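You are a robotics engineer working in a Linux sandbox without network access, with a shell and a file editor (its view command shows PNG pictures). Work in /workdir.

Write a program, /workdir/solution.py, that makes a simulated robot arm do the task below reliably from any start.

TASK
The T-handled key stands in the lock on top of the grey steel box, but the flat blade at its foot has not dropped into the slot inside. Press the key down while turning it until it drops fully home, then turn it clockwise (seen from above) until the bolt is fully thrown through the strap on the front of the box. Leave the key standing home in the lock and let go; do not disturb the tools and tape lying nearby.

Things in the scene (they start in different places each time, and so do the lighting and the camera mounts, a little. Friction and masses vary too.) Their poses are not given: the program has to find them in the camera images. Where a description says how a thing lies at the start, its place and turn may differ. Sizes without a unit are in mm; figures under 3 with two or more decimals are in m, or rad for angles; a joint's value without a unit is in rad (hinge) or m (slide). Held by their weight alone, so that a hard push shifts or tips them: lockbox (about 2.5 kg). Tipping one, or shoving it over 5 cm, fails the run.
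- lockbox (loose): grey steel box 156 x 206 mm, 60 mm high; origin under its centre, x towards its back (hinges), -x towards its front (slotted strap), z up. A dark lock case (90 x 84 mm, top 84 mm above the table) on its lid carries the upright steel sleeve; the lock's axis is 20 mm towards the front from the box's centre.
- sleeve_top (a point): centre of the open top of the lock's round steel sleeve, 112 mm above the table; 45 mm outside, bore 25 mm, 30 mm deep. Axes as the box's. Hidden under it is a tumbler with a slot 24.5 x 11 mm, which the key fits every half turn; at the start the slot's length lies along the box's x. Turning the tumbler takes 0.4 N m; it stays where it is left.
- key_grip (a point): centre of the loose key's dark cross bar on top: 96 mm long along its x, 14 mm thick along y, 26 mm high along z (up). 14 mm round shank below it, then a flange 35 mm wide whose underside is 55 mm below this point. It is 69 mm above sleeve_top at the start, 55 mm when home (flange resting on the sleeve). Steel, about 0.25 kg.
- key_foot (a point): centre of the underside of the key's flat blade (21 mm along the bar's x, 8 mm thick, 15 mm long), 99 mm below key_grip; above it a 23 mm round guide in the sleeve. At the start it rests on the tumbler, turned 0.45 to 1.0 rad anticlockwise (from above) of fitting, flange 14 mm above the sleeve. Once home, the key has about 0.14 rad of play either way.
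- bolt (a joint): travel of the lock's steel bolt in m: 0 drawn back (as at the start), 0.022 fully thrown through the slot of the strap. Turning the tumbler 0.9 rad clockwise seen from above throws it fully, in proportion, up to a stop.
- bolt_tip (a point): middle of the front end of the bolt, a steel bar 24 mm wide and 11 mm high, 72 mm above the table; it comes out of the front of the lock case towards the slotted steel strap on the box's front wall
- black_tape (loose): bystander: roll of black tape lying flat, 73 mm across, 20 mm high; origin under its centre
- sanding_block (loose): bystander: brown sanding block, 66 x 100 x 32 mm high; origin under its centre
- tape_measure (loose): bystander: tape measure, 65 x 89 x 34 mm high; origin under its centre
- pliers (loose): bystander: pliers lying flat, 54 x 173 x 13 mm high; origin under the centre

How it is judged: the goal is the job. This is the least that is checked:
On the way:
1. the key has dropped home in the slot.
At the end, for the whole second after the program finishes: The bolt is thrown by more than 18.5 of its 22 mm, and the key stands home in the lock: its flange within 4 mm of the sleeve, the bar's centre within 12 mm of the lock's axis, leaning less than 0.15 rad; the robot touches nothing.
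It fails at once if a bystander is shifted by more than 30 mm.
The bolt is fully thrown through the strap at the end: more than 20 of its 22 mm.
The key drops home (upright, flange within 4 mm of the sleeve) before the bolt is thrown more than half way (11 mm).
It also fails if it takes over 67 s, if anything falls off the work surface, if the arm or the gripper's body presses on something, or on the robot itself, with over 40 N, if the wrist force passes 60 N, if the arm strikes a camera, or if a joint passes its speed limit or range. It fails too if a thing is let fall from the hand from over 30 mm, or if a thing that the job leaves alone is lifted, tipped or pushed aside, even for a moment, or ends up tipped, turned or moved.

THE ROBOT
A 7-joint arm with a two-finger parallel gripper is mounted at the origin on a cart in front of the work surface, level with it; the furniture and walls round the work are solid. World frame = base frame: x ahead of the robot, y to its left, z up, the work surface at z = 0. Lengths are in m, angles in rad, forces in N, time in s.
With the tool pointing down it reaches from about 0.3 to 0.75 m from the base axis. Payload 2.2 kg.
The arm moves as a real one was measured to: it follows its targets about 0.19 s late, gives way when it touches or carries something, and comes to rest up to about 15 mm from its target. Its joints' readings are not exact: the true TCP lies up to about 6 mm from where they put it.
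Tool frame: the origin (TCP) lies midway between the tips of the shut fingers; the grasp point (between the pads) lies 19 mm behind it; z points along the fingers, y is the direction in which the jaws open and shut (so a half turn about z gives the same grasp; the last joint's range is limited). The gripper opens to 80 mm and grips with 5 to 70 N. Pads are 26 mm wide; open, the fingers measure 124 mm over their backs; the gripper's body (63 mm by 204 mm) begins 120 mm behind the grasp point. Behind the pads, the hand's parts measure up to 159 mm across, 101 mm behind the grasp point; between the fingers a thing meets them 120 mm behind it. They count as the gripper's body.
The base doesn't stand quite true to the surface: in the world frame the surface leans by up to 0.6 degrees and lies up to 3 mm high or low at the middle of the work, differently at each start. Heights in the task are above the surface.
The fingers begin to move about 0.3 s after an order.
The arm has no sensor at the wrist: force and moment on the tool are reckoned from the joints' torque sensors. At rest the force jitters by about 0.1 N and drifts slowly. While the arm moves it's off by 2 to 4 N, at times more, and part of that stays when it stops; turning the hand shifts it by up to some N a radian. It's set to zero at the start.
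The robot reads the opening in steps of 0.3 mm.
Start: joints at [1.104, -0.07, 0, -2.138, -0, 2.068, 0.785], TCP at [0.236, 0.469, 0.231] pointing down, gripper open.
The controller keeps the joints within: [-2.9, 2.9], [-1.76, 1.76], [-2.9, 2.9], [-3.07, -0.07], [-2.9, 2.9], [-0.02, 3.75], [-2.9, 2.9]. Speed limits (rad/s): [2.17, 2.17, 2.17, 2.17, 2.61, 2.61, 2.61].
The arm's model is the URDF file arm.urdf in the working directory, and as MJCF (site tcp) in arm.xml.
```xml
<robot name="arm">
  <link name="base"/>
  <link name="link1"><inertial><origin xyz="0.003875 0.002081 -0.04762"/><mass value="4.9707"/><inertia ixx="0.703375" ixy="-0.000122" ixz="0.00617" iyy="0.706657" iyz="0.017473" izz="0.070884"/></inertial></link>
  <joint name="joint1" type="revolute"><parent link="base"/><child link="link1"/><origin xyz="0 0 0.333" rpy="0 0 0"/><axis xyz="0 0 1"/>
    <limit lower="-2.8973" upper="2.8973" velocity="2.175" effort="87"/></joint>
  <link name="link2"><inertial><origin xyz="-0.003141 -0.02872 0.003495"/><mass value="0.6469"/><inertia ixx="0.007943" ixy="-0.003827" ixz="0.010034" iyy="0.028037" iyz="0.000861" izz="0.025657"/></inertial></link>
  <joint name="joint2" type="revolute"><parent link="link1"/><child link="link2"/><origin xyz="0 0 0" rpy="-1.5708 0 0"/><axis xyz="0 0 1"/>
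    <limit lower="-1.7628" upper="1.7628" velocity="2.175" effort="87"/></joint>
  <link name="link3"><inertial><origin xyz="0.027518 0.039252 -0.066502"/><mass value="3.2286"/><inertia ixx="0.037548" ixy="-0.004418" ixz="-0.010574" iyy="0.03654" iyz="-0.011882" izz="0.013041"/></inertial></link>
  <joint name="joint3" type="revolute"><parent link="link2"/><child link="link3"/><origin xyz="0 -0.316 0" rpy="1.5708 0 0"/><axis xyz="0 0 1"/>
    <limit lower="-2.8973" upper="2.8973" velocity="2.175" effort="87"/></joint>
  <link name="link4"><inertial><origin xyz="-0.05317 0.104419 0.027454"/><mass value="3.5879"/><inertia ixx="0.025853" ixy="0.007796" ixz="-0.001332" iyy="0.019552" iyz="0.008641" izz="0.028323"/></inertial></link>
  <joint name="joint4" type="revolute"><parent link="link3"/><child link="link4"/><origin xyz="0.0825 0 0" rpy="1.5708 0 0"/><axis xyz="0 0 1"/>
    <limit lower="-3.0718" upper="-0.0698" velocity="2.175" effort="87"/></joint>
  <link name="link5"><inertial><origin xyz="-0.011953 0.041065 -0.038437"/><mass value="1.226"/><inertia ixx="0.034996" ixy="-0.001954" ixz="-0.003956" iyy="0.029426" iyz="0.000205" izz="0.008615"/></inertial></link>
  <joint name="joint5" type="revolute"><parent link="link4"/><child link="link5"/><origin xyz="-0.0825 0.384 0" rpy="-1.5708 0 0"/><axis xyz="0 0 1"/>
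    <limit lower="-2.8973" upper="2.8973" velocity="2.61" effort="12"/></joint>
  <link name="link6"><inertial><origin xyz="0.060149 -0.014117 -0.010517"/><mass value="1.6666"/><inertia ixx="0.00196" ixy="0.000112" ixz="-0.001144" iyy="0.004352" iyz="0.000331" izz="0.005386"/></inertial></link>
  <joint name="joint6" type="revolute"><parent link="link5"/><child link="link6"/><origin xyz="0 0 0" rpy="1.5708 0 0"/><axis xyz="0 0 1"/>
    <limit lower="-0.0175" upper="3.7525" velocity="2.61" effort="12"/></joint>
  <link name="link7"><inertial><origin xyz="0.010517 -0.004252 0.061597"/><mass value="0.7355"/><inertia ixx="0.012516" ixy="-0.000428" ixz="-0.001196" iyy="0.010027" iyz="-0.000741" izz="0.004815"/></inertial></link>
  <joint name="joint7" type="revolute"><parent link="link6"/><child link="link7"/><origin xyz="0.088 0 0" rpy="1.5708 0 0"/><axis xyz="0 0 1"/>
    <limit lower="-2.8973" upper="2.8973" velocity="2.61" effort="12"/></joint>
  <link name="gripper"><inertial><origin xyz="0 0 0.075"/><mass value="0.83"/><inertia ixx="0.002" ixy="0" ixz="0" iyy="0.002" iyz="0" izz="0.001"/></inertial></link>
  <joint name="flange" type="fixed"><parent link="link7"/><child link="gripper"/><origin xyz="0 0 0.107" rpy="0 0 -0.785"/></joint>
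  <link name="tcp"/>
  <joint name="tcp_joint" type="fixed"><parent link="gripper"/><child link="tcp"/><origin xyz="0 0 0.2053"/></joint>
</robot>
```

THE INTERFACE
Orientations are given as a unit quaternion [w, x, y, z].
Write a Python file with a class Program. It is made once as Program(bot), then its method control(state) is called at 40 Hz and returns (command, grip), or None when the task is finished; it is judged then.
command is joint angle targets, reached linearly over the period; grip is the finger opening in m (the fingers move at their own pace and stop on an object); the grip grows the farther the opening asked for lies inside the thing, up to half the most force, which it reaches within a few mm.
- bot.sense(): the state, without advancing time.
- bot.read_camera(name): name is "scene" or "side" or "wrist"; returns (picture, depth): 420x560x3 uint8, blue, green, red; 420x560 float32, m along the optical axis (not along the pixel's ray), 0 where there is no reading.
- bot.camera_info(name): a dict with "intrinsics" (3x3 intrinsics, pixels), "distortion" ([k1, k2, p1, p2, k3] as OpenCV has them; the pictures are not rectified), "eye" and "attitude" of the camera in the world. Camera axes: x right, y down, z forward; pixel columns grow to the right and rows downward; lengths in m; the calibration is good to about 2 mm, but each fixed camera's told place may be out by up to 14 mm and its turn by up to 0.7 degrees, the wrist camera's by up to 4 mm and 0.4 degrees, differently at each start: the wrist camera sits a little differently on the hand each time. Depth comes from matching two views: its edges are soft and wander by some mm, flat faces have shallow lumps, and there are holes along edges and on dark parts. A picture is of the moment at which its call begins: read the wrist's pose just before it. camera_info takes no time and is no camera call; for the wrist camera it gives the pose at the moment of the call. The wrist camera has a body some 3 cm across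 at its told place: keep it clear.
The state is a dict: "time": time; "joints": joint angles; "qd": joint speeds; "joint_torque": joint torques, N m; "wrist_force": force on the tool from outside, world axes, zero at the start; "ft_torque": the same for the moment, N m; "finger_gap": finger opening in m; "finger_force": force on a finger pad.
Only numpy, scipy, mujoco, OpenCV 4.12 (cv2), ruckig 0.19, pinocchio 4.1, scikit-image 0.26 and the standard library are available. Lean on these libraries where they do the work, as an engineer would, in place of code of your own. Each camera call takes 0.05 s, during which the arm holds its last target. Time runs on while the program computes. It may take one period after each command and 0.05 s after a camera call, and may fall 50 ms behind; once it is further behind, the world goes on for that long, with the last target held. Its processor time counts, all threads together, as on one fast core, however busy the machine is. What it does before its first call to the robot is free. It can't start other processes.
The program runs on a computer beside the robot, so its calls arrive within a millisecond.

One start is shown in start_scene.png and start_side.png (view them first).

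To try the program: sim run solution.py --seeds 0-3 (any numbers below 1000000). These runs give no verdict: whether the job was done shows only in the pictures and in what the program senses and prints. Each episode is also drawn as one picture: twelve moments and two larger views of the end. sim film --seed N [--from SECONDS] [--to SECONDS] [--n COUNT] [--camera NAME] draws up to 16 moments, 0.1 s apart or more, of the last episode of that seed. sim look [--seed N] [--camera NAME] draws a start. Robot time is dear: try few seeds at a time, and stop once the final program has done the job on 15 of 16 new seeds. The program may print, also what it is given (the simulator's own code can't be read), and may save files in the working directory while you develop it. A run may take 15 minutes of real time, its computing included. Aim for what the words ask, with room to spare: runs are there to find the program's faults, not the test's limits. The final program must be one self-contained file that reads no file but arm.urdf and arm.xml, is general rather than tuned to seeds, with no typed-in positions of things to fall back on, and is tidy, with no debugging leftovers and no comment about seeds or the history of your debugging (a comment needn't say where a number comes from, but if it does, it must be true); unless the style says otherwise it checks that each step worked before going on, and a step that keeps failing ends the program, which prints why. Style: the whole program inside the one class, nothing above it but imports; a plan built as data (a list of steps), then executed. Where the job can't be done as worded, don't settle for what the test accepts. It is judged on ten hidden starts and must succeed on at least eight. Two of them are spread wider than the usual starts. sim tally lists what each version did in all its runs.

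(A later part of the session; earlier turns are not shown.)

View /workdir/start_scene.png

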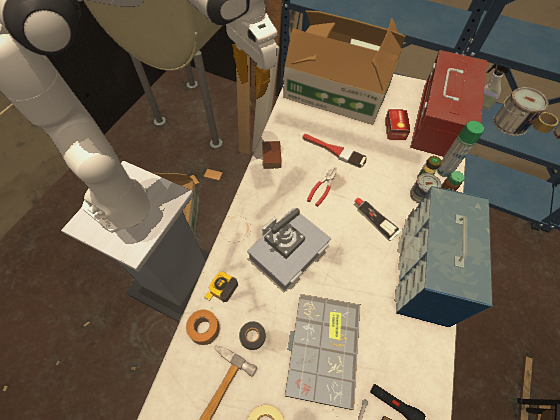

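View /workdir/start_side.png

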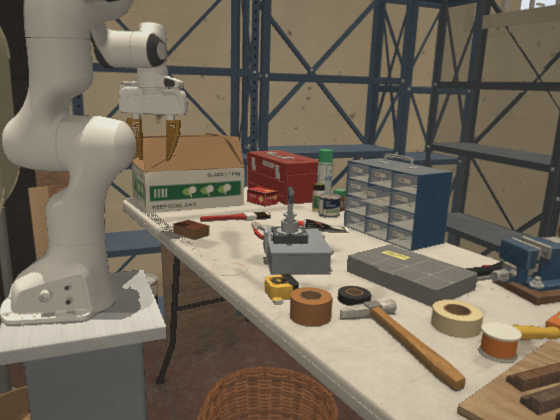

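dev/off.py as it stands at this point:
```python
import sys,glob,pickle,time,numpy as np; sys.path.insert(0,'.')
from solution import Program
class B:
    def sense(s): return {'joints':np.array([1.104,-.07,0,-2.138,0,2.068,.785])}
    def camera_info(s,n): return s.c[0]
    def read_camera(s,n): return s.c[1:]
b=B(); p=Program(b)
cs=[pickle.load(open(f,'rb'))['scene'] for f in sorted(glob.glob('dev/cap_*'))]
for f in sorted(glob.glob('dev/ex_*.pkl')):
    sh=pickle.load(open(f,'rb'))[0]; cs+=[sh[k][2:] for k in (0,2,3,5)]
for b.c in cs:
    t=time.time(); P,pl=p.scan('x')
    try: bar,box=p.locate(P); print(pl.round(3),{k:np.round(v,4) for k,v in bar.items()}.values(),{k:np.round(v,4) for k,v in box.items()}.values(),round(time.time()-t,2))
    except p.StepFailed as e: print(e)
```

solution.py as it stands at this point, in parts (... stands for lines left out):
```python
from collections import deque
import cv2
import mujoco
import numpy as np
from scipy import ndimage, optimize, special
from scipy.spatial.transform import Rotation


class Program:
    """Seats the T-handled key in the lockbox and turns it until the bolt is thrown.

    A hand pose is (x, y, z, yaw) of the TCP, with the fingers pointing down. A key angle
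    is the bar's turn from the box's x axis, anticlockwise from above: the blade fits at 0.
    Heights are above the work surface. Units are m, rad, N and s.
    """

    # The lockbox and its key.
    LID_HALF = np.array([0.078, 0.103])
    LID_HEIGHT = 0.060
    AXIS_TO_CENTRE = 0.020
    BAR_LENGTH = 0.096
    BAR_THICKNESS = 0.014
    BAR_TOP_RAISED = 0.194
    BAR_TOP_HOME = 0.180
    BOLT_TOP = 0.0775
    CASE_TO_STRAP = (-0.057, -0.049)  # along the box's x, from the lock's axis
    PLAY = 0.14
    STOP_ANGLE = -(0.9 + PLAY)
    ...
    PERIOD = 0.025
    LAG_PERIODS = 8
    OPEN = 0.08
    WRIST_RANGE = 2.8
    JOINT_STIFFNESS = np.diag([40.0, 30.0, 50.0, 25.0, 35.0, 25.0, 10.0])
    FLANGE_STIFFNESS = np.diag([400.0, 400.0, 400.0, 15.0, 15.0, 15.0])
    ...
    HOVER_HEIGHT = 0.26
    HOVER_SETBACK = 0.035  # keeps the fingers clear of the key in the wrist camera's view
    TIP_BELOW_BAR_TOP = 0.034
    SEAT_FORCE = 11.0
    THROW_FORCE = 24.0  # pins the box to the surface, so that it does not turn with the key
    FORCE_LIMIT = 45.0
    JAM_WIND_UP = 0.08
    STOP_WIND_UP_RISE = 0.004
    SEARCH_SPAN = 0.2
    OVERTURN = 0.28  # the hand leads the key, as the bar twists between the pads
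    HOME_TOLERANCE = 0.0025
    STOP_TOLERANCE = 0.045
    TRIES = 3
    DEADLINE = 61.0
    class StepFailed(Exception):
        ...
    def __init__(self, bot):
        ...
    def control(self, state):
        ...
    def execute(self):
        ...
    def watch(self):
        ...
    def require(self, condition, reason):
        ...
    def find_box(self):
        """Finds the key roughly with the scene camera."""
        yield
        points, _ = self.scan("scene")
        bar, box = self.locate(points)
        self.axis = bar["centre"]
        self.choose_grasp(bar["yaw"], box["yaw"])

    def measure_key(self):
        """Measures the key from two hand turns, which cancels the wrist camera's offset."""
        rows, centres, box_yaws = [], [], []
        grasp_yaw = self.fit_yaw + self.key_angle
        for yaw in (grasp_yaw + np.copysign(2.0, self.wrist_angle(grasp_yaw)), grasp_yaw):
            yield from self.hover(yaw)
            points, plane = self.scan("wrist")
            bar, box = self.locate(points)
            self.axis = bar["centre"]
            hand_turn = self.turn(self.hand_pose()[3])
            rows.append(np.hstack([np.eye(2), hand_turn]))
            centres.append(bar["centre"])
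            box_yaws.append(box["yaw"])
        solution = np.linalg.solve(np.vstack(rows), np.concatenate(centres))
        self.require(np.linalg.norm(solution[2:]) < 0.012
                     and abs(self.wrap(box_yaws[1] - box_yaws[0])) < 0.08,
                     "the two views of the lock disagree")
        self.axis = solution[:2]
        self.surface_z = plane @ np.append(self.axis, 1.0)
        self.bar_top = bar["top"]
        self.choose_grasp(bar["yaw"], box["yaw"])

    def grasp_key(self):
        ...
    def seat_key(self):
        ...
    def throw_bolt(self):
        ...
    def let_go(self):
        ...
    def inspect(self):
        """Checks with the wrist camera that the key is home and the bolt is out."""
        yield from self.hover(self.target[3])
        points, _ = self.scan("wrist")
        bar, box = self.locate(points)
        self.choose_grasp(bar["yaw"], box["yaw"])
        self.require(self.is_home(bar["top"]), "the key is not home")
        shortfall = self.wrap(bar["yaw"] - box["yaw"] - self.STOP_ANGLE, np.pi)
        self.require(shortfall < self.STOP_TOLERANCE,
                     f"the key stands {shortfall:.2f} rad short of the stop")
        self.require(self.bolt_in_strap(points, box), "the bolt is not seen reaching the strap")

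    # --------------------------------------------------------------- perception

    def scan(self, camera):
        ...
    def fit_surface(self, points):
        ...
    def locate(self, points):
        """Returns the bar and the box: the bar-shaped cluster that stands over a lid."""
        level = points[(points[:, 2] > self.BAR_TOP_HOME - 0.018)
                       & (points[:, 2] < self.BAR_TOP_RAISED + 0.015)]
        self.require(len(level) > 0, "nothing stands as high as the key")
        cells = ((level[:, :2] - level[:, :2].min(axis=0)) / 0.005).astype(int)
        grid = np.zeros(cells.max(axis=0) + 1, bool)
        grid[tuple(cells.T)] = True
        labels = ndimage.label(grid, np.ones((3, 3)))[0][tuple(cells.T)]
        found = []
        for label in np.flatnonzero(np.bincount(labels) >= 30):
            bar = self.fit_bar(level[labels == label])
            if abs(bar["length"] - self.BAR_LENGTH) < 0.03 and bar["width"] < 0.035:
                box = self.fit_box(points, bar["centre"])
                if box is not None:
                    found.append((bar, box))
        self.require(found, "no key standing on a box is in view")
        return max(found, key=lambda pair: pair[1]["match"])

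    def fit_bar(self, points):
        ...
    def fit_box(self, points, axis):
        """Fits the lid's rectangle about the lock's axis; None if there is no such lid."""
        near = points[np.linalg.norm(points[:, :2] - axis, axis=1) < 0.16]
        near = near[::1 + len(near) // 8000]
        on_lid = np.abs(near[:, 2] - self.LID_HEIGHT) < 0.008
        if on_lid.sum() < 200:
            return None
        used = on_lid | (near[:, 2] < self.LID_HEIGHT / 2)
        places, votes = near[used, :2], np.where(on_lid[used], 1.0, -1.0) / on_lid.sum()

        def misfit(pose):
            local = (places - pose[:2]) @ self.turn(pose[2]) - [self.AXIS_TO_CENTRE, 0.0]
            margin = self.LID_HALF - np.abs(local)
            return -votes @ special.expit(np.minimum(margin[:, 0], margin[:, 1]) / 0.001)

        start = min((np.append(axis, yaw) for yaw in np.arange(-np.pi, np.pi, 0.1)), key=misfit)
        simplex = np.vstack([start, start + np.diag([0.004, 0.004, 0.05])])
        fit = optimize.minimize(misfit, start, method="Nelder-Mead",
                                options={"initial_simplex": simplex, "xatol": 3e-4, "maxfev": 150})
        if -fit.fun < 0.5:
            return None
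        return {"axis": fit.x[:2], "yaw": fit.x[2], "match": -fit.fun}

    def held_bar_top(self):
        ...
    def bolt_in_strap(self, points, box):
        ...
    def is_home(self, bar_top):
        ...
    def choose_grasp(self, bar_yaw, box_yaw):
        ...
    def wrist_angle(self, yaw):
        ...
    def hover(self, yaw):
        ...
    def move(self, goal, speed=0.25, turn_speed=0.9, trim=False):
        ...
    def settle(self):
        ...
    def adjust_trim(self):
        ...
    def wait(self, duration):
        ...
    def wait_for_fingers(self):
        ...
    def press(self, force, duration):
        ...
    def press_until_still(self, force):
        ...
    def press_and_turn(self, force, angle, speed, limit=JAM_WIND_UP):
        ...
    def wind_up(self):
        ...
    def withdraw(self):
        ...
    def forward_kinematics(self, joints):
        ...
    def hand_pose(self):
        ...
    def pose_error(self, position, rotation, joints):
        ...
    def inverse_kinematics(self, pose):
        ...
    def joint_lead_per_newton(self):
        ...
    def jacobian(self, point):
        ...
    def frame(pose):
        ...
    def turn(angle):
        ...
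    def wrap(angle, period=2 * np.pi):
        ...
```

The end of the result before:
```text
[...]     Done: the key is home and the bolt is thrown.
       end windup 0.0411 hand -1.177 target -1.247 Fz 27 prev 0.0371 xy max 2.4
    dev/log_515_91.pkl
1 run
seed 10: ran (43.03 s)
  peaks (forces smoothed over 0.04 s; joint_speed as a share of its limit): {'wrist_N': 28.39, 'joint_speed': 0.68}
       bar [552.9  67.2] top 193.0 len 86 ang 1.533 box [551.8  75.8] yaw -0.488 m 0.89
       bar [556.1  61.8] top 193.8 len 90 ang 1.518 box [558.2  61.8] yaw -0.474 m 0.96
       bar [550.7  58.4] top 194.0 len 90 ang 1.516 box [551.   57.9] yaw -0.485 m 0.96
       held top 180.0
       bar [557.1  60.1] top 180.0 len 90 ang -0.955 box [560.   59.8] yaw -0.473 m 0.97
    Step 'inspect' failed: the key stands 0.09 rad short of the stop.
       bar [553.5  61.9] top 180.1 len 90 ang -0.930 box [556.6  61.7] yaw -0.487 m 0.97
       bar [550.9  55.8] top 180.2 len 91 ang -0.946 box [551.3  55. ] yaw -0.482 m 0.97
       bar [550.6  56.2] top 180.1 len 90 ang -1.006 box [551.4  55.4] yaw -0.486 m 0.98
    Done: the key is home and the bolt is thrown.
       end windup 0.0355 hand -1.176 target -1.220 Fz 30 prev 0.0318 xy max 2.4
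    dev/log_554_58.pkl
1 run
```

```bash
cd /workdir; python3 - <<'E'
s=open('solution.py').read()
def rep(a,b):
    global s
    assert s.count(a)==1,a
    s=s.replace(a,b)
rep("labels = ndimage.label(grid, np.ones((3, 3)))[0][tuple(cells.T)]","labels = ndimage.label(ndimage.binary_dilation(grid), np.ones((3, 3)))[0][tuple(cells.T)]")
rep('''"the bolt is not seen reaching the strap")
''','''"the bolt is not seen reaching the strap")
        turned = self.wrap(box["yaw"] - self.box_yaw_at_grasp)
        print(f"The key stands {1000 * (bar['top'] - self.BAR_TOP_HOME):+.1f} mm from home and "
              f"{shortfall:+.3f} rad from the stop; the box turned {turned:+.3f} rad.")
''')
rep('''        self.choose_grasp(bar["yaw"], box["yaw"])
        self.require(self.is_home''','''        turned = self.wrap(box["yaw"] - self.fit_yaw, np.pi)
        self.choose_grasp(bar["yaw"], box["yaw"])
        self.require(self.is_home''')
rep('''        turned = self.wrap(box["yaw"] - self.box_yaw_at_grasp)
''','')
rep("is the bar's turn from the box's x axis, anticlockwise from above: the blade fits at 0.\n    Heights","is the bar's turn from the box's x axis, anticlockwise from above: the blade fits at 0,\n    where the hand's yaw is fit_yaw. Heights")
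rep('return {"axis": fit.x[:2]','return {"axis": fit.x[:2]')
open('solution.py','w').write(s)
E
python3 dev/off.py | sed 's/np.float64//g;s/dict_values//g;s/array//g' | head -5; cat solution.py; sim run solution.py --seeds 100-107
```

```text
[-0.006  0.006 -0.007] ([([0.6526, 0.1572]), (-2.4857), (0.195), (0.0879), (0.0141)]) ([([0.6531, 0.1655]), (-0.4231), (0.8744)]) 0.09
[ 0.014 -0.001 -0.013] ([([0.5259, 0.1038]), (1.8893), (0.1924), (0.0868), (0.0102)]) ([([0.5242, 0.1105]), (0.2953), (0.9184)]) 0.06
[-0.007  0.015  0.02 ] ([([0.4412, 0.187 ]), (1.6396), (0.1928), (0.0857), (0.0107)]) ([([0.4376, 0.1983]), (0.2095), (0.8883)]) 0.07
[ 0.003  0.018 -0.008] ([([0.5568, 0.1268]), (-2.6041), (0.1927), (0.0822), (0.0135)]) ([([0.5564, 0.1368]), (-0.5836), (0.8728)]) 0.07
[-0.007  0.015  0.02 ] ([([0.4412, 0.187 ]), (1.6396), (0.1928), (0.0857), (0.0107)]) ([([0.4376, 0.1983]), (0.2095), (0.8883)]) 0.06
from collections import deque

import cv2
import mujoco
import numpy as np
from scipy import ndimage, optimize, special
from scipy.spatial.transform import Rotation


class Program:
    """Seats the T-handled key in the lockbox and turns it until the bolt is thrown.

    A hand pose is (x, y, z, yaw) of the TCP, with the fingers pointing down. A key angle
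    is the bar's turn from the box's x axis, anticlockwise from above: the blade fits at 0,
    where the hand's yaw is fit_yaw. Heights are above the work surface. Units are m, rad, N and s.
    """

    # The lockbox and its key.
    LID_HALF = np.array([0.078, 0.103])
    LID_HEIGHT = 0.060
    AXIS_TO_CENTRE = 0.020
    BAR_LENGTH = 0.096
    BAR_THICKNESS = 0.014
    BAR_TOP_RAISED = 0.194
    BAR_TOP_HOME = 0.180
    BOLT_TOP = 0.0775
    CASE_TO_STRAP = (-0.057, -0.049)  # along the box's x, from the lock's axis
    PLAY = 0.14
    STOP_ANGLE = -(0.9 + PLAY)

    # The robot. Its give is modelled as springs at the joints and at the flange.
    PERIOD = 0.025
    LAG_PERIODS = 8
    OPEN = 0.08
    WRIST_RANGE = 2.8
    JOINT_STIFFNESS = np.diag([40.0, 30.0, 50.0, 25.0, 35.0, 25.0, 10.0])
    FLANGE_STIFFNESS = np.diag([400.0, 400.0, 400.0, 15.0, 15.0, 15.0])

    # How it goes about the job.
    HOVER_HEIGHT = 0.26
    HOVER_SETBACK = 0.035  # keeps the fingers clear of the key in the wrist camera's view
    TIP_BELOW_BAR_TOP = 0.034
    SEAT_FORCE = 11.0
    THROW_FORCE = 24.0  # pins the box to the surface, so that it does not turn with the key
    FORCE_LIMIT = 45.0
    JAM_WIND_UP = 0.08
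    STOP_WIND_UP_RISE = 0.004
    SEARCH_SPAN = 0.2
    OVERTURN = 0.28  # the hand leads the key, as the bar twists between the pads
    HOME_TOLERANCE = 0.0025
    STOP_TOLERANCE = 0.045
    TRIES = 3
    DEADLINE = 61.0

    class StepFailed(Exception):
        """A step's check did not pass; the message says why."""

    def __init__(self, bot):
        self.model = mujoco.MjModel.from_xml_path("arm.xml")
        self.data = mujoco.MjData(self.model)
        self.site = self.model.site("tcp").id
        self.flange = self.model.body("gripper").id
        self.bot = bot
        self.state = bot.sense()

        self.joint_target = np.array(self.state["joints"])
        self.grip = self.OPEN
        self.target = self.hand_pose()
        self.recent_targets = deque([self.target.copy()], maxlen=self.LAG_PERIODS)
        self.trim = np.zeros(6)
        self.push = 0.0
        self.at_key = False

        # What the cameras have found out; filled in by the steps.
        self.axis = None
        self.surface_z = 0.0
        self.fit_yaw = None
        self.key_angle = None
        self.bar_top = None

        # Each step: its name, its action, and the step to resume from if it fails.
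        self.plan = [
            ("find box", self.find_box, "find box"),
            ("measure key", self.measure_key, "find box"),
            ("grasp key", self.grasp_key, "measure key"),
            ("seat key", self.seat_key, "measure key"),
            ("throw bolt", self.throw_bolt, "measure key"),
            ("let go", self.let_go, "let go"),
            ("inspect", self.inspect, "measure key"),
        ]
        self.execution = self.execute()

    # ---------------------------------------------------------------- execution

    def control(self, state):
        self.state = state
        try:
            next(self.execution)
        except StopIteration:
            return None
        self.recent_targets.append(self.target.copy())
        self.joint_target = self.inverse_kinematics(self.target)
        return self.joint_target + self.push * self.joint_lead_per_newton(), self.grip

    def execute(self):
        """Runs the plan, one control period per yield."""
        names = [name for name, _, _ in self.plan]
        failures = dict.fromkeys(names, 0)
        index = 0
        while index < len(self.plan):
            name, action, resume = self.plan[index]
            try:
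                for _ in action():
                    self.watch()
                    yield
                index += 1
            except self.StepFailed as reason:
                print(f"Step '{name}' failed: {reason}.")
                failures[name] += 1
                if self.at_key:
                    yield from self.withdraw()
                if failures[name] >= self.TRIES or self.state["time"] > self.DEADLINE:
                    print(f"Giving up at step '{name}': {reason}.")
                    return
                index = names.index(resume)
        print("Done: the key is home and the bolt is thrown.")

    def watch(self):
        self.require(self.state["time"] < self.DEADLINE, "out of time")
        force = np.linalg.norm(self.state["wrist_force"])
        self.require(force < self.FORCE_LIMIT, f"{force:.0f} N on the hand")

    def require(self, condition, reason):
        if not condition:
            raise self.StepFailed(reason)

    # -------------------------------------------------------------------- steps

    def find_box(self):
        """Finds the key roughly with the scene camera."""
        yield
        points, _ = self.scan("scene")
        bar, box = self.locate(points)
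        self.axis = bar["centre"]
        self.choose_grasp(bar["yaw"], box["yaw"])

    def measure_key(self):
        """Measures the key from two hand turns, which cancels the wrist camera's offset."""
        rows, centres, box_yaws = [], [], []
        grasp_yaw = self.fit_yaw + self.key_angle
        for yaw in (grasp_yaw + np.copysign(2.0, self.wrist_angle(grasp_yaw)), grasp_yaw):
            yield from self.hover(yaw)
            points, plane = self.scan("wrist")
            bar, box = self.locate(points)
            self.axis = bar["centre"]
            hand_turn = self.turn(self.hand_pose()[3])
            rows.append(np.hstack([np.eye(2), hand_turn]))
            centres.append(bar["centre"])
            box_yaws.append(box["yaw"])
        solution = np.linalg.solve(np.vstack(rows), np.concatenate(centres))
        self.require(np.linalg.norm(solution[2:]) < 0.012
                     and abs(self.wrap(box_yaws[1] - box_yaws[0])) < 0.08,
                     "the two views of the lock disagree")
        self.axis = solution[:2]
        self.surface_z = plane @ np.append(self.axis, 1.0)
        self.bar_top = bar["top"]
        self.choose_grasp(bar["yaw"], box["yaw"])

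    def grasp_key(self):
        """Comes down astride the bar and closes on its middle."""
        yaw = self.fit_yaw + self.key_angle
        top = self.surface_z + self.bar_top
        yield from self.move([*self.axis, top + 0.025, yaw], speed=0.06)
        self.at_key = True
        yield from self.move([*self.axis, top - self.TIP_BELOW_BAR_TOP, yaw], speed=0.04, trim=True)
        yield from self.settle()
        self.grip = self.BAR_THICKNESS + 0.008
        yield from self.wait_for_fingers()
        self.grip = 0.0
        yield from self.wait_for_fingers()
        gap = self.state["finger_gap"]
        self.require(abs(gap - self.BAR_THICKNESS) < 0.005,
                     f"the fingers closed to {1000 * gap:.1f} mm, not on the bar")

    def seat_key(self):
        """Presses the key down while turning it to the slot, searching about it if need be."""
        if self.is_home(self.bar_top):
            return
        home_z = self.hand_pose()[2] - (self.bar_top - self.BAR_TOP_HOME)
        span = np.copysign(self.SEARCH_SPAN, self.key_angle)
        yield from self.press(self.SEAT_FORCE, 0.6)
        yield from self.press_and_turn(self.SEAT_FORCE, span, 0.5)
        for angle in (0.0, -span / 2, span / 2, -span, 0.0):
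            yield from self.press_and_turn(self.SEAT_FORCE, angle, 0.2)
            yield from self.press_until_still(self.SEAT_FORCE)
            if self.hand_pose()[2] < home_z + 0.005 and self.is_home(self.held_bar_top()):
                return
        raise self.StepFailed("the key did not drop into the slot")

    def throw_bolt(self):
        """Turns the key clockwise, pressing hard, until the resistance rises at the lock's stop."""
        yield from self.press(self.THROW_FORCE, 1.2)
        yield from self.press_and_turn(self.THROW_FORCE, self.STOP_ANGLE + 0.05, 0.4)
        yield from self.press_and_turn(self.THROW_FORCE, self.STOP_ANGLE - 0.11, 0.1)
        limit = min(self.wind_up() + self.STOP_WIND_UP_RISE, self.JAM_WIND_UP)
        yield from self.press_and_turn(self.THROW_FORCE, self.STOP_ANGLE - self.OVERTURN, 0.1, limit)
        angle = self.hand_pose()[3] - self.fit_yaw
        self.require(angle < self.STOP_ANGLE + self.STOP_TOLERANCE,
                     f"the key stuck {angle - self.STOP_ANGLE:.2f} rad short of the stop")

    def let_go(self):
        """Eases off within the key's play, opens the hand and lifts it clear."""
        yield from self.withdraw()
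        self.require(self.state["finger_gap"] > self.OPEN - 0.01, "the hand did not open")

    def inspect(self):
        """Checks with the wrist camera that the key is home and the bolt is out."""
        yield from self.hover(self.target[3])
        points, _ = self.scan("wrist")
        bar, box = self.locate(points)
        turned = self.wrap(box["yaw"] - self.fit_yaw, np.pi)
        self.choose_grasp(bar["yaw"], box["yaw"])
        self.require(self.is_home(bar["top"]), "the key is not home")
        shortfall = self.wrap(bar["yaw"] - box["yaw"] - self.STOP_ANGLE, np.pi)
        self.require(shortfall < self.STOP_TOLERANCE,
                     f"the key stands {shortfall:.2f} rad short of the stop")
        self.require(self.bolt_in_strap(points, box), "the bolt is not seen reaching the strap")
        print(f"The key stands {1000 * (bar['top'] - self.BAR_TOP_HOME):+.1f} mm from home and "
              f"{shortfall:+.3f} rad from the stop; the box turned {turned:+.3f} rad.")

    # --------------------------------------------------------------- perception

    def scan(self, camera):
        """Returns the camera's points as (x, y, height), and the surface's plane."""
        info = self.bot.camera_info(camera)
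        _, depth = self.bot.read_camera(camera)
        rows, columns = np.nonzero(depth)
        self.require(len(rows) > 5000, f"no depth from the {camera} camera")
        pixels = np.column_stack([columns, rows]).astype(np.float32)[:, None]
        rays = cv2.undistortPoints(pixels, info["intrinsics"], info["distortion"])[:, 0]
        local = np.column_stack([rays, np.ones(len(rays))]) * depth[rows, columns, None]
        attitude = Rotation.from_quat(np.roll(info["attitude"], -1)).as_matrix()
        points = local @ attitude.T + info["eye"]
        keep = (points[:, 0] > 0.2) & (np.hypot(points[:, 0], points[:, 1]) < 0.95)
        plane = self.fit_surface(points[keep][::8])
        points[:, 2] -= points[:, :2] @ plane[:2] + plane[2]

        # The soft edges of taller things, such as the fingers, smear down through the key's height.
        tall = np.zeros(depth.shape, np.uint8)
        tall[rows, columns] = points[:, 2] > self.BAR_TOP_RAISED + 0.04
        keep &= cv2.dilate(tall, np.ones((9, 9), np.uint8))[rows, columns] == 0
        return points[keep], plane

    def fit_surface(self, points):
        """Fits z = ax + by + c to the work surface, the commonest level near z = 0."""
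        counts, edges = np.histogram(points[:, 2], bins=24, range=(-0.06, 0.06))
        self.require(counts.sum() > 300, "the work surface is not in view")
        design = np.column_stack([points[:, :2], np.ones(len(points))])
        plane = np.array([0.0, 0.0, edges[np.argmax(counts)] + 0.0025])
        for tolerance in (0.015, 0.010, 0.006, 0.004):
            near = np.abs(design @ plane - points[:, 2]) < tolerance
            plane = np.linalg.lstsq(design[near], points[near, 2], rcond=None)[0]
        return plane

    def locate(self, points):
        """Returns the bar and the box: the bar-shaped cluster that stands over a lid."""
        level = points[(points[:, 2] > self.BAR_TOP_HOME - 0.018)
                       & (points[:, 2] < self.BAR_TOP_RAISED + 0.015)]
        self.require(len(level) > 0, "nothing stands as high as the key")
        cells = ((level[:, :2] - level[:, :2].min(axis=0)) / 0.005).astype(int)
        grid = np.zeros(cells.max(axis=0) + 1, bool)
        grid[tuple(cells.T)] = True
        labels = ndimage.label(ndimage.binary_dilation(grid), np.ones((3, 3)))[0][tuple(cells.T)]
        found = []
        for label in np.flatnonzero(np.bincount(labels) >= 30):
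            bar = self.fit_bar(level[labels == label])
            if abs(bar["length"] - self.BAR_LENGTH) < 0.03 and bar["width"] < 0.035:
                box = self.fit_box(points, bar["centre"])
                if box is not None:
                    found.append((bar, box))
        self.require(found, "no key standing on a box is in view")
        return max(found, key=lambda pair: pair[1]["match"])

    def fit_bar(self, points):
        top = np.percentile(points[:, 2], 85)
        outline = points[points[:, 2] > top - 0.008, :2]
        axes = np.linalg.eigh(np.cov(outline.T))[1]
        low, high = np.percentile(outline @ axes, [1, 99], axis=0)
        width, length = high - low
        return {"centre": axes @ (low + high) / 2, "yaw": np.arctan2(axes[1, 1], axes[0, 1]),
                "top": top, "length": length, "width": width}

    def fit_box(self, points, axis):
        """Fits the lid's rectangle about the lock's axis; None if there is no such lid."""
        near = points[np.linalg.norm(points[:, :2] - axis, axis=1) < 0.16]
        near = near[::1 + len(near) // 8000]
        on_lid = np.abs(near[:, 2] - self.LID_HEIGHT) < 0.008
        if on_lid.sum() < 200:
            return None
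        used = on_lid | (near[:, 2] < self.LID_HEIGHT / 2)
        places, votes = near[used, :2], np.where(on_lid[used], 1.0, -1.0) / on_lid.sum()

        def misfit(pose):
            local = (places - pose[:2]) @ self.turn(pose[2]) - [self.AXIS_TO_CENTRE, 0.0]
            margin = self.LID_HALF - np.abs(local)
            return -votes @ special.expit(np.minimum(margin[:, 0], margin[:, 1]) / 0.001)

        start = min((np.append(axis, yaw) for yaw in np.arange(-np.pi, np.pi, 0.1)), key=misfit)
        simplex = np.vstack([start, start + np.diag([0.004, 0.004, 0.05])])
        fit = optimize.minimize(misfit, start, method="Nelder-Mead",
                                options={"initial_simplex": simplex, "xatol": 3e-4, "maxfev": 150})
        if -fit.fun < 0.5:
            return None
        return {"axis": fit.x[:2], "yaw": fit.x[2], "match": -fit.fun}

    def held_bar_top(self):
        """Measures the height of the bar's top where it sticks out of the fingers."""
        pose = self.hand_pose()
        points, _ = self.scan("wrist")
        along, across = ((points[:, :2] - pose[:2]) @ self.turn(pose[3])).T
        on_bar = ((along > 0.024) & (along < 0.042) & (np.abs(across) < 0.012)
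                  & (np.abs(points[:, 2] - self.BAR_TOP_HOME) < 0.025))
        self.require(on_bar.sum() > 30, "the bar is not seen in the hand")
        return np.percentile(points[on_bar, 2], 85)

    def bolt_in_strap(self, points, box):
        """Whether the bolt's top bridges the gap between the lock case and the strap."""
        x, y = ((points[:, :2] - box["axis"]) @ self.turn(box["yaw"])).T
        in_gap = ((x > self.CASE_TO_STRAP[0]) & (x < self.CASE_TO_STRAP[1])
                  & (np.abs(y) < 0.008) & (points[:, 2] < self.BOLT_TOP + 0.02))
        return in_gap.sum() > 10 and abs(np.median(points[in_gap, 2]) - self.BOLT_TOP) < 0.004

    def is_home(self, bar_top):
        return abs(bar_top - self.BAR_TOP_HOME) < self.HOME_TOLERANCE

    def choose_grasp(self, bar_yaw, box_yaw):
        """Picks the shortest way to the slot that joint 7 can follow through to the stop."""
        nearest = self.wrap(bar_yaw - box_yaw, np.pi)
        options = []
        for angle in (nearest, nearest - np.pi):
            for fit_yaw in box_yaw + np.pi * np.arange(-2, 3):
                sweep = fit_yaw + np.array([angle, self.SEARCH_SPAN, self.STOP_ANGLE - self.OVERTURN])
                wrist = np.abs(self.wrist_angle(sweep)).max()
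                options.append((wrist > self.WRIST_RANGE, abs(angle), wrist, angle, fit_yaw))
        *_, self.key_angle, self.fit_yaw = min(options)

    def wrist_angle(self, yaw):
        """Joint 7's angle with the hand over the lock at the given yaw."""
        return np.arctan2(self.axis[1], self.axis[0]) + np.pi / 4 - yaw

    # ------------------------------------------------------------------- motion

    def hover(self, yaw):
        """Brings the wrist camera over the lock and lets the arm come to rest."""
        place = self.axis - self.turn(yaw) @ [self.HOVER_SETBACK, 0.0]
        yield from self.move([*place, self.surface_z + self.HOVER_HEIGHT, yaw])
        yield from self.wait(0.5)

    def move(self, goal, speed=0.25, turn_speed=0.9, trim=False):
        """Moves in a straight line with least jerk; the speeds are averages."""
        start = self.target.copy()
        change = np.asarray(goal) - start
        duration = max(0.6, np.linalg.norm(change[:3]) / speed, abs(change[3]) / turn_speed)
        for s in np.linspace(0.0, 1.0, int(duration / self.PERIOD) + 1)[1:]:
            self.target = start + change * s**3 * (10 - 15 * s + 6 * s**2)
            if trim:
                self.adjust_trim()
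            yield

    def settle(self):
        """Trims the targets until the hand rests where it should."""
        for step in range(int(2.0 / self.PERIOD)):
            error = self.adjust_trim()
            if step > 2 * self.LAG_PERIODS and np.linalg.norm(error[:2]) < 0.001:
                break
            yield
        self.require(np.linalg.norm(error[:2]) < 0.004 and abs(error[2]) < 0.008,
                     "the hand does not reach its place")

    def adjust_trim(self):
        """Integrates the error that joint friction leaves in all but height, allowing for lag."""
        error = self.pose_error(*self.frame(self.recent_targets[0]), self.state["joints"])
        limit = np.array([0.015, 0.015, 0.0, 0.04, 0.04, 0.04])
        self.trim = np.clip(self.trim + 2.0 * self.PERIOD * error, -limit, limit)
        return error

    def wait(self, duration):
        for _ in range(round(duration / self.PERIOD)):
            yield

    def wait_for_fingers(self):
        yield from self.wait(0.45)
        for _ in range(20):
            gap = self.state["finger_gap"]
            yield from self.wait(0.1)
            if abs(self.state["finger_gap"] - gap) < 0.0005:
                return

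    def press(self, force, duration):
        """Presses straight down with the given force, following the key as it sinks."""
        lowest = self.surface_z + self.BAR_TOP_HOME - self.TIP_BELOW_BAR_TOP - 0.005
        for _ in range(round(duration / self.PERIOD)):
            self.push = min(force, self.push + 20.0 * self.PERIOD)
            sunk = self.target[2] - max(self.hand_pose()[2], lowest)
            self.target[2] -= np.clip(sunk, 0.0, 0.02 * self.PERIOD)
            yield

    def press_until_still(self, force):
        yield from self.press(force, 0.3)
        for _ in range(8):
            height = self.hand_pose()[2]
            yield from self.press(force, 0.3)
            if height - self.hand_pose()[2] < 0.0003:
                return

    def press_and_turn(self, force, angle, speed, limit=JAM_WIND_UP):
        """Turns to a key angle while pressing; ends early if the wind-up passes the limit."""
        while abs(remaining := self.fit_yaw + angle - self.target[3]) > 1e-6:
            if -np.sign(remaining) * self.wind_up() > limit:
                return
            self.target[3] += np.clip(remaining, -speed * self.PERIOD, speed * self.PERIOD)
            yield from self.press(force, self.PERIOD)

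    def wind_up(self):
        """How far the key holds the hand back from turning clockwise, allowing for lag.

        It is in proportion to the torque, and far steadier than the arm's torque estimate.
        """
        return self.hand_pose()[3] - self.recent_targets[0][3] - self.trim[5]

    def withdraw(self):
        """Takes the load off the key, opens the hand and lifts it to the hover height."""
        pose = self.hand_pose()
        yield from self.move([*self.target[:2], pose[2], pose[3] + self.PLAY / 2])
        for push in np.linspace(self.push, 0.0, 24):
            self.push = push
            yield
        self.grip = self.OPEN
        yield from self.wait_for_fingers()
        yield from self.move([*self.target[:2], self.surface_z + self.HOVER_HEIGHT, self.target[3]],
                             speed=0.12)
        self.trim = np.zeros(6)
        self.at_key = False

    # --------------------------------------------------------------- kinematics

    def forward_kinematics(self, joints):
        self.data.qpos[:] = joints
        mujoco.mj_kinematics(self.model, self.data)
        return (self.data.site_xpos[self.site].copy(),
                self.data.site_xmat[self.site].reshape(3, 3).copy())

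    def hand_pose(self):
        """The measured pose, its yaw unwrapped to follow the joints."""
        joints = self.state["joints"]
        position, rotation = self.forward_kinematics(joints)
        rough_yaw = joints[0] + joints[2] - joints[6] + np.pi / 4
        yaw = np.arctan2(rotation[1, 0], rotation[0, 0])
        return np.append(position, rough_yaw + self.wrap(yaw - rough_yaw))

    def pose_error(self, position, rotation, joints):
        reached, attitude = self.forward_kinematics(joints)
        return np.append(position - reached, cv2.Rodrigues(rotation @ attitude.T)[0])

    def inverse_kinematics(self, pose):
        """Damped least squares from the last command, with joint 3 held still."""
        position, rotation = self.frame(pose)
        position = position + self.trim[:3]
        rotation = cv2.Rodrigues(self.trim[3:])[0] @ rotation
        joints = self.joint_target.copy()
        for _ in range(3):
            error = self.pose_error(position, rotation, joints)
            jacobian = self.jacobian(self.data.site_xpos[self.site])
            jacobian[:, 2] = 0.0
            joints += jacobian.T @ np.linalg.solve(jacobian @ jacobian.T + 1e-4 * np.eye(6), error)
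        most = np.repeat([1.7, 2.2], [4, 3]) * self.PERIOD
        joints = np.clip(joints, self.joint_target - most, self.joint_target + most)
        return np.clip(joints, self.model.jnt_range[:, 0] + 0.03, self.model.jnt_range[:, 1] - 0.03)

    def joint_lead_per_newton(self):
        """The joint offsets at which the arm's springs give 1 N straight down and no moment."""
        tcp, _ = self.forward_kinematics(self.joint_target)
        flange = self.jacobian(self.data.xpos[self.flange])
        stiffness = self.JOINT_STIFFNESS + flange.T @ self.FLANGE_STIFFNESS @ flange
        return np.linalg.solve(stiffness, -self.jacobian(tcp)[2])

    def jacobian(self, point):
        """The Jacobian of a point on the hand, at the last forward kinematics."""
        jacobian = np.zeros((6, 7))
        mujoco.mj_comPos(self.model, self.data)
        mujoco.mj_jac(self.model, self.data, jacobian[:3], jacobian[3:], point, self.flange)
        return jacobian

    @staticmethod
    def frame(pose):
        cos, sin = np.cos(pose[3]), np.sin(pose[3])
        return pose[:3], np.array([[cos, sin, 0.0], [sin, -cos, 0.0], [0.0, 0.0, -1.0]])

    @staticmethod
    def turn(angle):
        return np.array([[np.cos(angle), -np.sin(angle)], [np.sin(angle), np.cos(angle)]])

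    @staticmethod
    def wrap(angle, period=2 * np.pi):
        return (angle + period / 2) % period - period / 2
seed 100: ran (26.17 s)
  peaks (forces smoothed over 0.04 s; joint_speed as a share of its limit): {'wrist_N': 25.17, 'joint_speed': 0.83}
  printed:
    The key stands -0.2 mm from home and -0.005 rad from the stop; the box turned +0.008 rad.
    Done: the key is home and the bolt is thrown.
seed 101: ran (25.82 s)
  peaks (forces smoothed over 0.04 s; joint_speed as a share of its limit): {'wrist_N': 25.89, 'joint_speed': 0.68}
  printed:
    The key stands +0.6 mm from home and -0.002 rad from the stop; the box turned -0.000 rad.
    Done: the key is home and the bolt is thrown.
seed 102: ran (26.45 s)
  peaks (forces smoothed over 0.04 s; joint_speed as a share of its limit): {'wrist_N': 24.42, 'joint_speed': 0.66}
  printed:
    The key stands +1.0 mm from home and +0.006 rad from the stop; the box turned +0.001 rad.
    Done: the key is home and the bolt is thrown.
seed 103: ran (25.85 s)
  peaks (forces smoothed over 0.04 s; joint_speed as a share of its limit): {'wrist_N': 24.09, 'joint_speed': 0.67}
  printed:
    The key stands +0.1 mm from home and +0.010 rad from the stop; the box turned +0.006 rad.
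    Done: the key is home and the bolt is thrown.
seed 104: ran (25.45 s)
  peaks (forces smoothed over 0.04 s; joint_speed as a share of its limit): {'wrist_N': 24.11, 'joint_speed': 0.68}
  printed:
    The key stands -0.2 mm from home and +0.020 rad from the stop; the box turned -0.002 rad.
    Done: the key is home and the bolt is thrown.
seed 105: ran (25.97 s, 0.12 s of it while the program computed)
  peaks (forces smoothed over 0.04 s; joint_speed as a share of its limit): {'wrist_N': 24.06, 'joint_speed': 0.68}
  printed:
    The key stands -0.1 mm from home and -0.000 rad from the stop; the box turned +0.003 rad.
    Done: the key is home and the bolt is thrown.
seed 106: ran (26.47 s, 0.07 s of it while the program computed)
  peaks (forces smoothed over 0.04 s; joint_speed as a share of its limit): {'wrist_N': 26.75, 'joint_speed': 0.67}
  printed:
    The key stands +0.2 mm from home and +0.011 rad from the stop; the box turned -0.002 rad.
    Done: the key is home and the bolt is thrown.
seed 107: ran (26.22 s, 0.1 s of it while the program computed)
  peaks (forces smoothed over 0.04 s; joint_speed as a share of its limit): {'wrist_N': 27.05, 'joint_speed': 0.67}
  printed:
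    The key stands +0.3 mm from home and +0.008 rad from the stop; the box turned +0.012 rad.
    Done: the key is home and the bolt is thrown.
seed 100 drawn, picture: /workdir/pics/film_27_100.png
seed 101 drawn, picture: /workdir/pics/film_27_101.png
seed 102 drawn, picture: /workdir/pics/film_27_102.png
seed 103 drawn, picture: /workdir/pics/film_27_103.png
seed 104 drawn, picture: /workdir/pics/film_27_104.png
seed 105 drawn, picture: /workdir/pics/film_27_105.png
seed 106 drawn, picture: /workdir/pics/film_27_106.png
seed 107 drawn, picture: /workdir/pics/film_27_107.png
8 run
```

```bash
cd /workdir; python3 - <<'E'
s=open('solution.py').read()
s=s.replace("    TIP_BELOW_BAR_TOP = 0.034\n","    HOVER_REACH = 0.73  # farther out, the elbow would be nearly straight at the hover height\n    TIP_BELOW_BAR_TOP = 0.034\n")
s=s.replace("""[self.HOVER_SETBACK, 0.0]
""","""[self.HOVER_SETBACK, 0.0]
        place *= min(1.0, self.HOVER_REACH / np.linalg.norm(place))
""")
s=s.replace("where the hand's yaw is fit_yaw. Heights are above the work surface. Units are m, rad, N and s.","where the hand's yaw is fit_yaw. Heights are above the work surface.\n    Units are m, rad, N and s.")
open('solution.py','w').write(s)
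E
cat > dev/kin.py <<'E'
import sys,numpy as np; sys.path.insert(0,'.')
from solution import Program
class B:
    def sense(s): return {'joints':np.array([1.104,-.07,0,-2.138,0,2.068,.785])}
rng=np.random.default_rng(0); worst=0; ccw=0; q7=0
for k in range(150):
    p=Program(B()); r=rng.uniform(.35,.75); b=rng.uniform(-.5,.7); p.axis=r*np.array([np.cos(b),np.sin(b)])
    by=rng.uniform(-np.pi,np.pi); p.choose_grasp(by+rng.uniform(.3,2),by); g=p.fit_yaw+p.key_angle; ccw+=p.key_angle<0
    for gen in (lambda:p.hover(g+np.copysign(2,p.wrist_angle(g))),lambda:p.hover(g),lambda:p.move([*p.axis,.22,g],.06),lambda:p.move([*p.axis,.15,g]),lambda:p.move([*p.axis,.145,p.fit_yaw-1.32])):
        for _ in gen(): p.joint_target=p.inverse_kinematics(p.target); q7=max(q7,abs(p.joint_target[6]))
        worst=max(worst,abs(p.pose_error(*p.frame(p.target),p.joint_target)).max())
print(worst,ccw,q7)
E
python3 dev/kin.py; sim run solution.py --seeds 200-215 | grep -v -e printed -e drawn
```

```text
9.921397037260249e-12 44 2.733317439998921
seed 200: ran (26.77 s)
  peaks (forces smoothed over 0.04 s; joint_speed as a share of its limit): {'wrist_N': 27.27, 'joint_speed': 0.68}
    The key stands +0.8 mm from home and +0.029 rad from the stop; the box turned -0.006 rad.
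    Done: the key is home and the bolt is thrown.
seed 201: ran (26.12 s)
  peaks (forces smoothed over 0.04 s; joint_speed as a share of its limit): {'wrist_N': 25.46, 'joint_speed': 0.66}
    The key stands -0.2 mm from home and +0.015 rad from the stop; the box turned -0.011 rad.
    Done: the key is home and the bolt is thrown.
seed 202: ran (26.1 s)
  peaks (forces smoothed over 0.04 s; joint_speed as a share of its limit): {'wrist_N': 24.1, 'joint_speed': 0.67}
    The key stands +0.5 mm from home and +0.009 rad from the stop; the box turned -0.007 rad.
    Done: the key is home and the bolt is thrown.
seed 203: ran (26.42 s)
  peaks (forces smoothed over 0.04 s; joint_speed as a share of its limit): {'wrist_N': 26.26, 'joint_speed': 0.67}
    The key stands -0.2 mm from home and +0.020 rad from the stop; the box turned +0.004 rad.
    Done: the key is home and the bolt is thrown.
seed 204: ran (25.55 s)
  peaks (forces smoothed over 0.04 s; joint_speed as a share of its limit): {'wrist_N': 24.12, 'joint_speed': 0.67}
    The key stands +0.4 mm from home and +0.013 rad from the stop; the box turned +0.005 rad.
    Done: the key is home and the bolt is thrown.
seed 205: ran (26.85 s)
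  peaks (forces smoothed over 0.04 s; joint_speed as a share of its limit): {'wrist_N': 27.06, 'joint_speed': 0.82}
    The key stands -0.0 mm from home and +0.034 rad from the stop; the box turned -0.017 rad.
    Done: the key is home and the bolt is thrown.
seed 206: ran (27.25 s)
  peaks (forces smoothed over 0.04 s; joint_speed as a share of its limit): {'wrist_N': 25.1, 'joint_speed': 0.67}
    The key stands +0.3 mm from home and +0.016 rad from the stop; the box turned +0.003 rad.
    Done: the key is home and the bolt is thrown.
seed 207: ran (26.05 s)
  peaks (forces smoothed over 0.04 s; joint_speed as a share of its limit): {'wrist_N': 24.46, 'joint_speed': 0.67}
    The key stands -0.1 mm from home and -0.007 rad from the stop; the box turned +0.006 rad.
    Done: the key is home and the bolt is thrown.
seed 208: ran (27.05 s, 0.05 s of it while the program computed)
  peaks (forces smoothed over 0.04 s; joint_speed as a share of its limit): {'wrist_N': 28.77, 'joint_speed': 0.68}
    The key stands -0.6 mm from home and -0.005 rad from the stop; the box turned -0.004 rad.
    Done: the key is home and the bolt is thrown.
seed 209: ran (26.07 s)
  peaks (forces smoothed over 0.04 s; joint_speed as a share of its limit): {'wrist_N': 25.03, 'joint_speed': 0.67}
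    The key stands +0.4 mm from home and -0.003 rad from the stop; the box turned -0.003 rad.
    Done: the key is home and the bolt is thrown.
seed 210: ran (25.97 s, 0.07 s of it while the program computed)
  peaks (forces smoothed over 0.04 s; joint_speed as a share of its limit): {'wrist_N': 25.62, 'joint_speed': 0.68}
    The key stands +0.3 mm from home and +0.015 rad from the stop; the box turned -0.001 rad.
    Done: the key is home and the bolt is thrown.
seed 211: ran (25.95 s, 0.05 s of it while the program computed)
  peaks (forces smoothed over 0.04 s; joint_speed as a share of its limit): {'wrist_N': 24.44, 'joint_speed': 0.67}
    The key stands +0.6 mm from home and +0.025 rad from the stop; the box turned -0.003 rad.
    Done: the key is home and the bolt is thrown.
seed 212: ran (25.77 s)
  peaks (forces smoothed over 0.04 s; joint_speed as a share of its limit): {'wrist_N': 25.04, 'joint_speed': 0.67}
    The key stands -0.1 mm from home and +0.031 rad from the stop; the box turned -0.008 rad.
    Done: the key is home and the bolt is thrown.
seed 213: ran (26.75 s)
  peaks (forces smoothed over 0.04 s; joint_speed as a share of its limit): {'wrist_N': 25.3, 'joint_speed': 0.82}
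    The key stands +0.4 mm from home and -0.000 rad from the stop; the box turned +0.007 rad.
    Done: the key is home and the bolt is thrown.
seed 214: ran (26.3 s)
  peaks (forces smoothed over 0.04 s; joint_speed as a share of its limit): {'wrist_N': 25.37, 'joint_speed': 0.67}
    The key stands +0.4 mm from home and +0.016 rad from the stop; the box turned +0.001 rad.
    Done: the key is home and the bolt is thrown.
seed 215: ran (27.25 s, 0.07 s of it while the program computed)
  peaks (forces smoothed over 0.04 s; joint_speed as a share of its limit): {'wrist_N': 27.86, 'joint_speed': 0.83}
    The key stands +0.6 mm from home and +0.014 rad from the stop; the box turned -0.012 rad.
    Done: the key is home and the bolt is thrown.
16 run
```

```bash
cd /workdir; python3 - <<'E'
import cv2,glob,numpy as np
t=[cv2.imread(glob.glob('pics/film_*_%d.png'%s)[0])[720:1020,130:530] for s in range(200,216)]
cv2.imwrite('dev/o.png',np.vstack([np.hstack(t[i:i+4]) for i in range(0,16,4)]))
E
cp pics/film_*_205.png dev/o2.png; sim tally | tail -20
```

View /workdir/dev/o.png

View /workdir/dev/o2.png

```text
version 1, dev/cap.py: 4 runs, on seeds 0-3; peak wrist force 0 N, highest fall 0 mm, largest shift of a thing to be left alone 0 mm
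version 2, dev/ex.py: 3 runs, on seeds 0-2; peak wrist force 1 N, highest fall 0 mm, largest shift of a thing to be left alone 0 mm
version 3, dev/t.py: 1 runs, on seeds 2; peak wrist force 10 N, highest fall 0 mm, largest shift of a thing to be left alone 0 mm
version 4, dev/t.py: 1 runs, on seeds 0; peak wrist force 25 N, highest fall 0 mm, largest shift of a thing to be left alone 0 mm
version 5, dev/t.py: 6 runs, on seeds 3-8; peak wrist force 26 N, highest fall 0 mm, largest shift of a thing to be left alone 0 mm
version 6, dev/t.py: 2 runs, on seeds 5-6; peak wrist force 26 N, highest fall 0 mm, largest shift of a thing to be left alone 0 mm
version 7, dev/ccw.py: 1 runs, on seeds 9; peak wrist force 27 N, highest fall 0 mm, largest shift of a thing to be left alone 0 mm
version 8, dev/short.py: 1 runs, on seeds 10; peak wrist force 28 N, highest fall 0 mm, largest shift of a thing to be left alone 0 mm
version 9, solution.py: 8 runs, on seeds 100-107; peak wrist force 27 N, highest fall 0 mm, largest shift of a thing to be left alone 0 mm
version 10, solution.py as it stands: 16 runs, on seeds 200-215; peak wrist force 29 N, highest fall 0 mm, largest shift of a thing to be left alone 0 mm
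```

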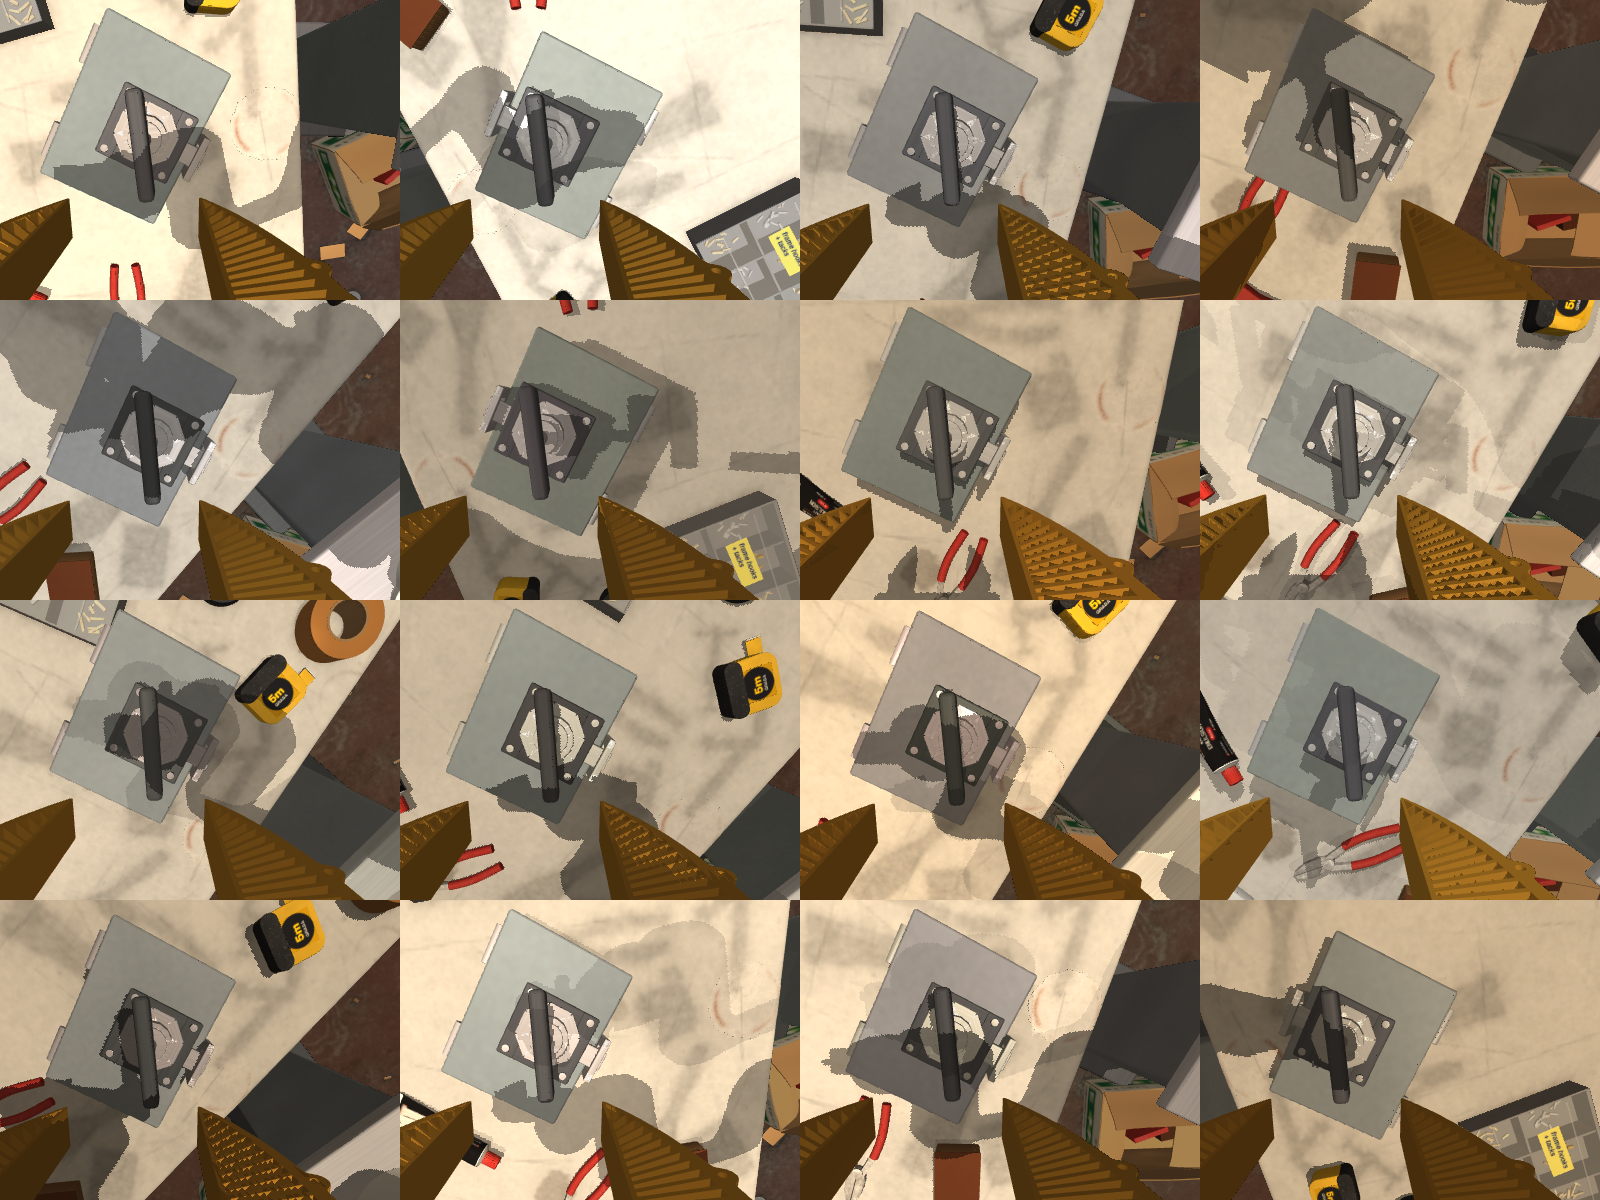

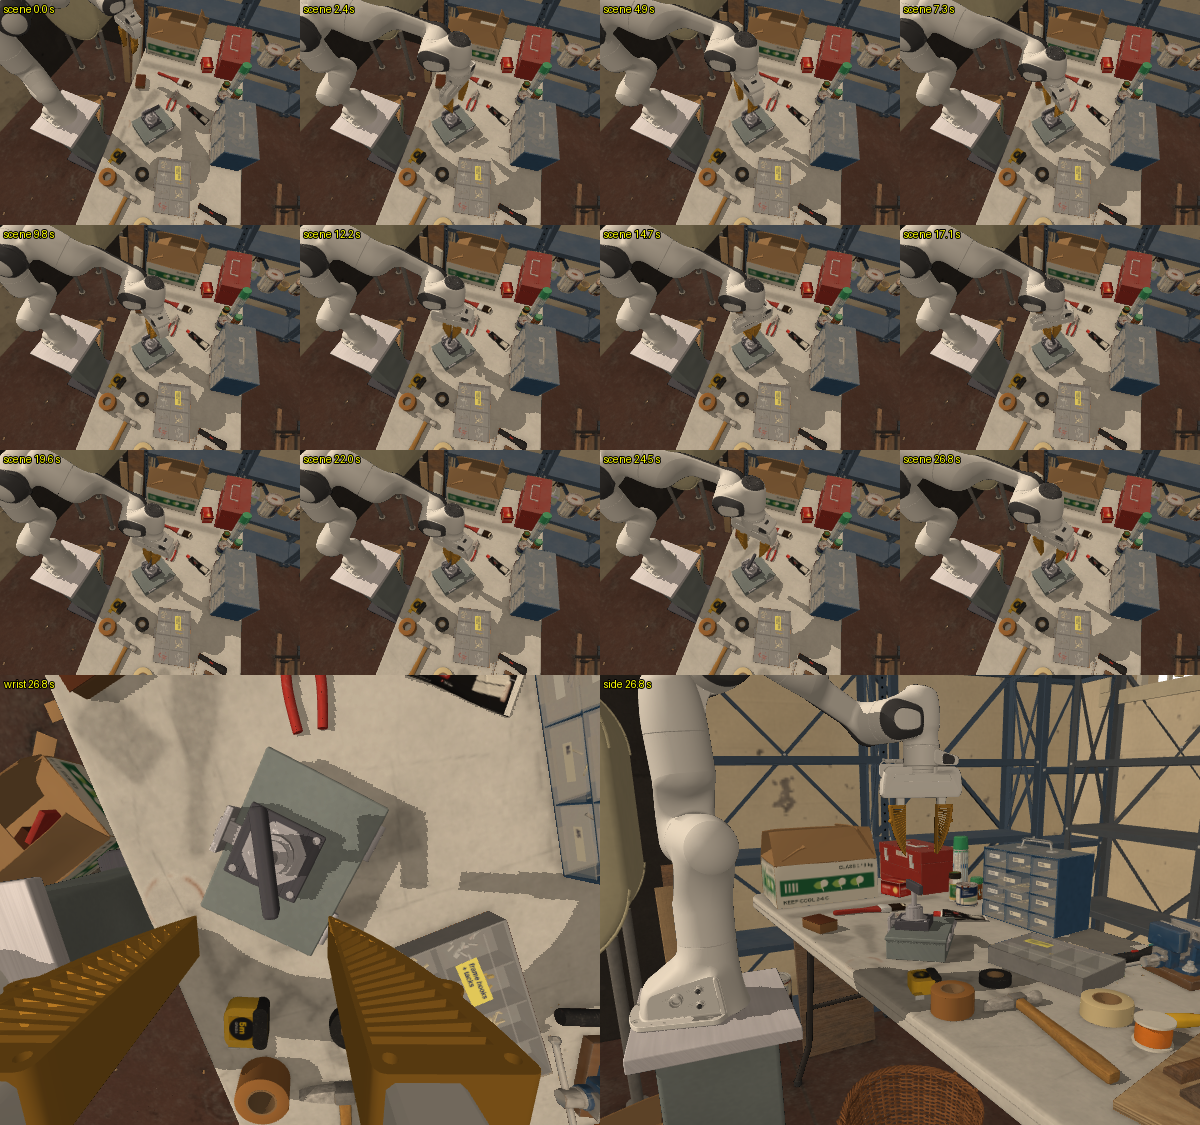

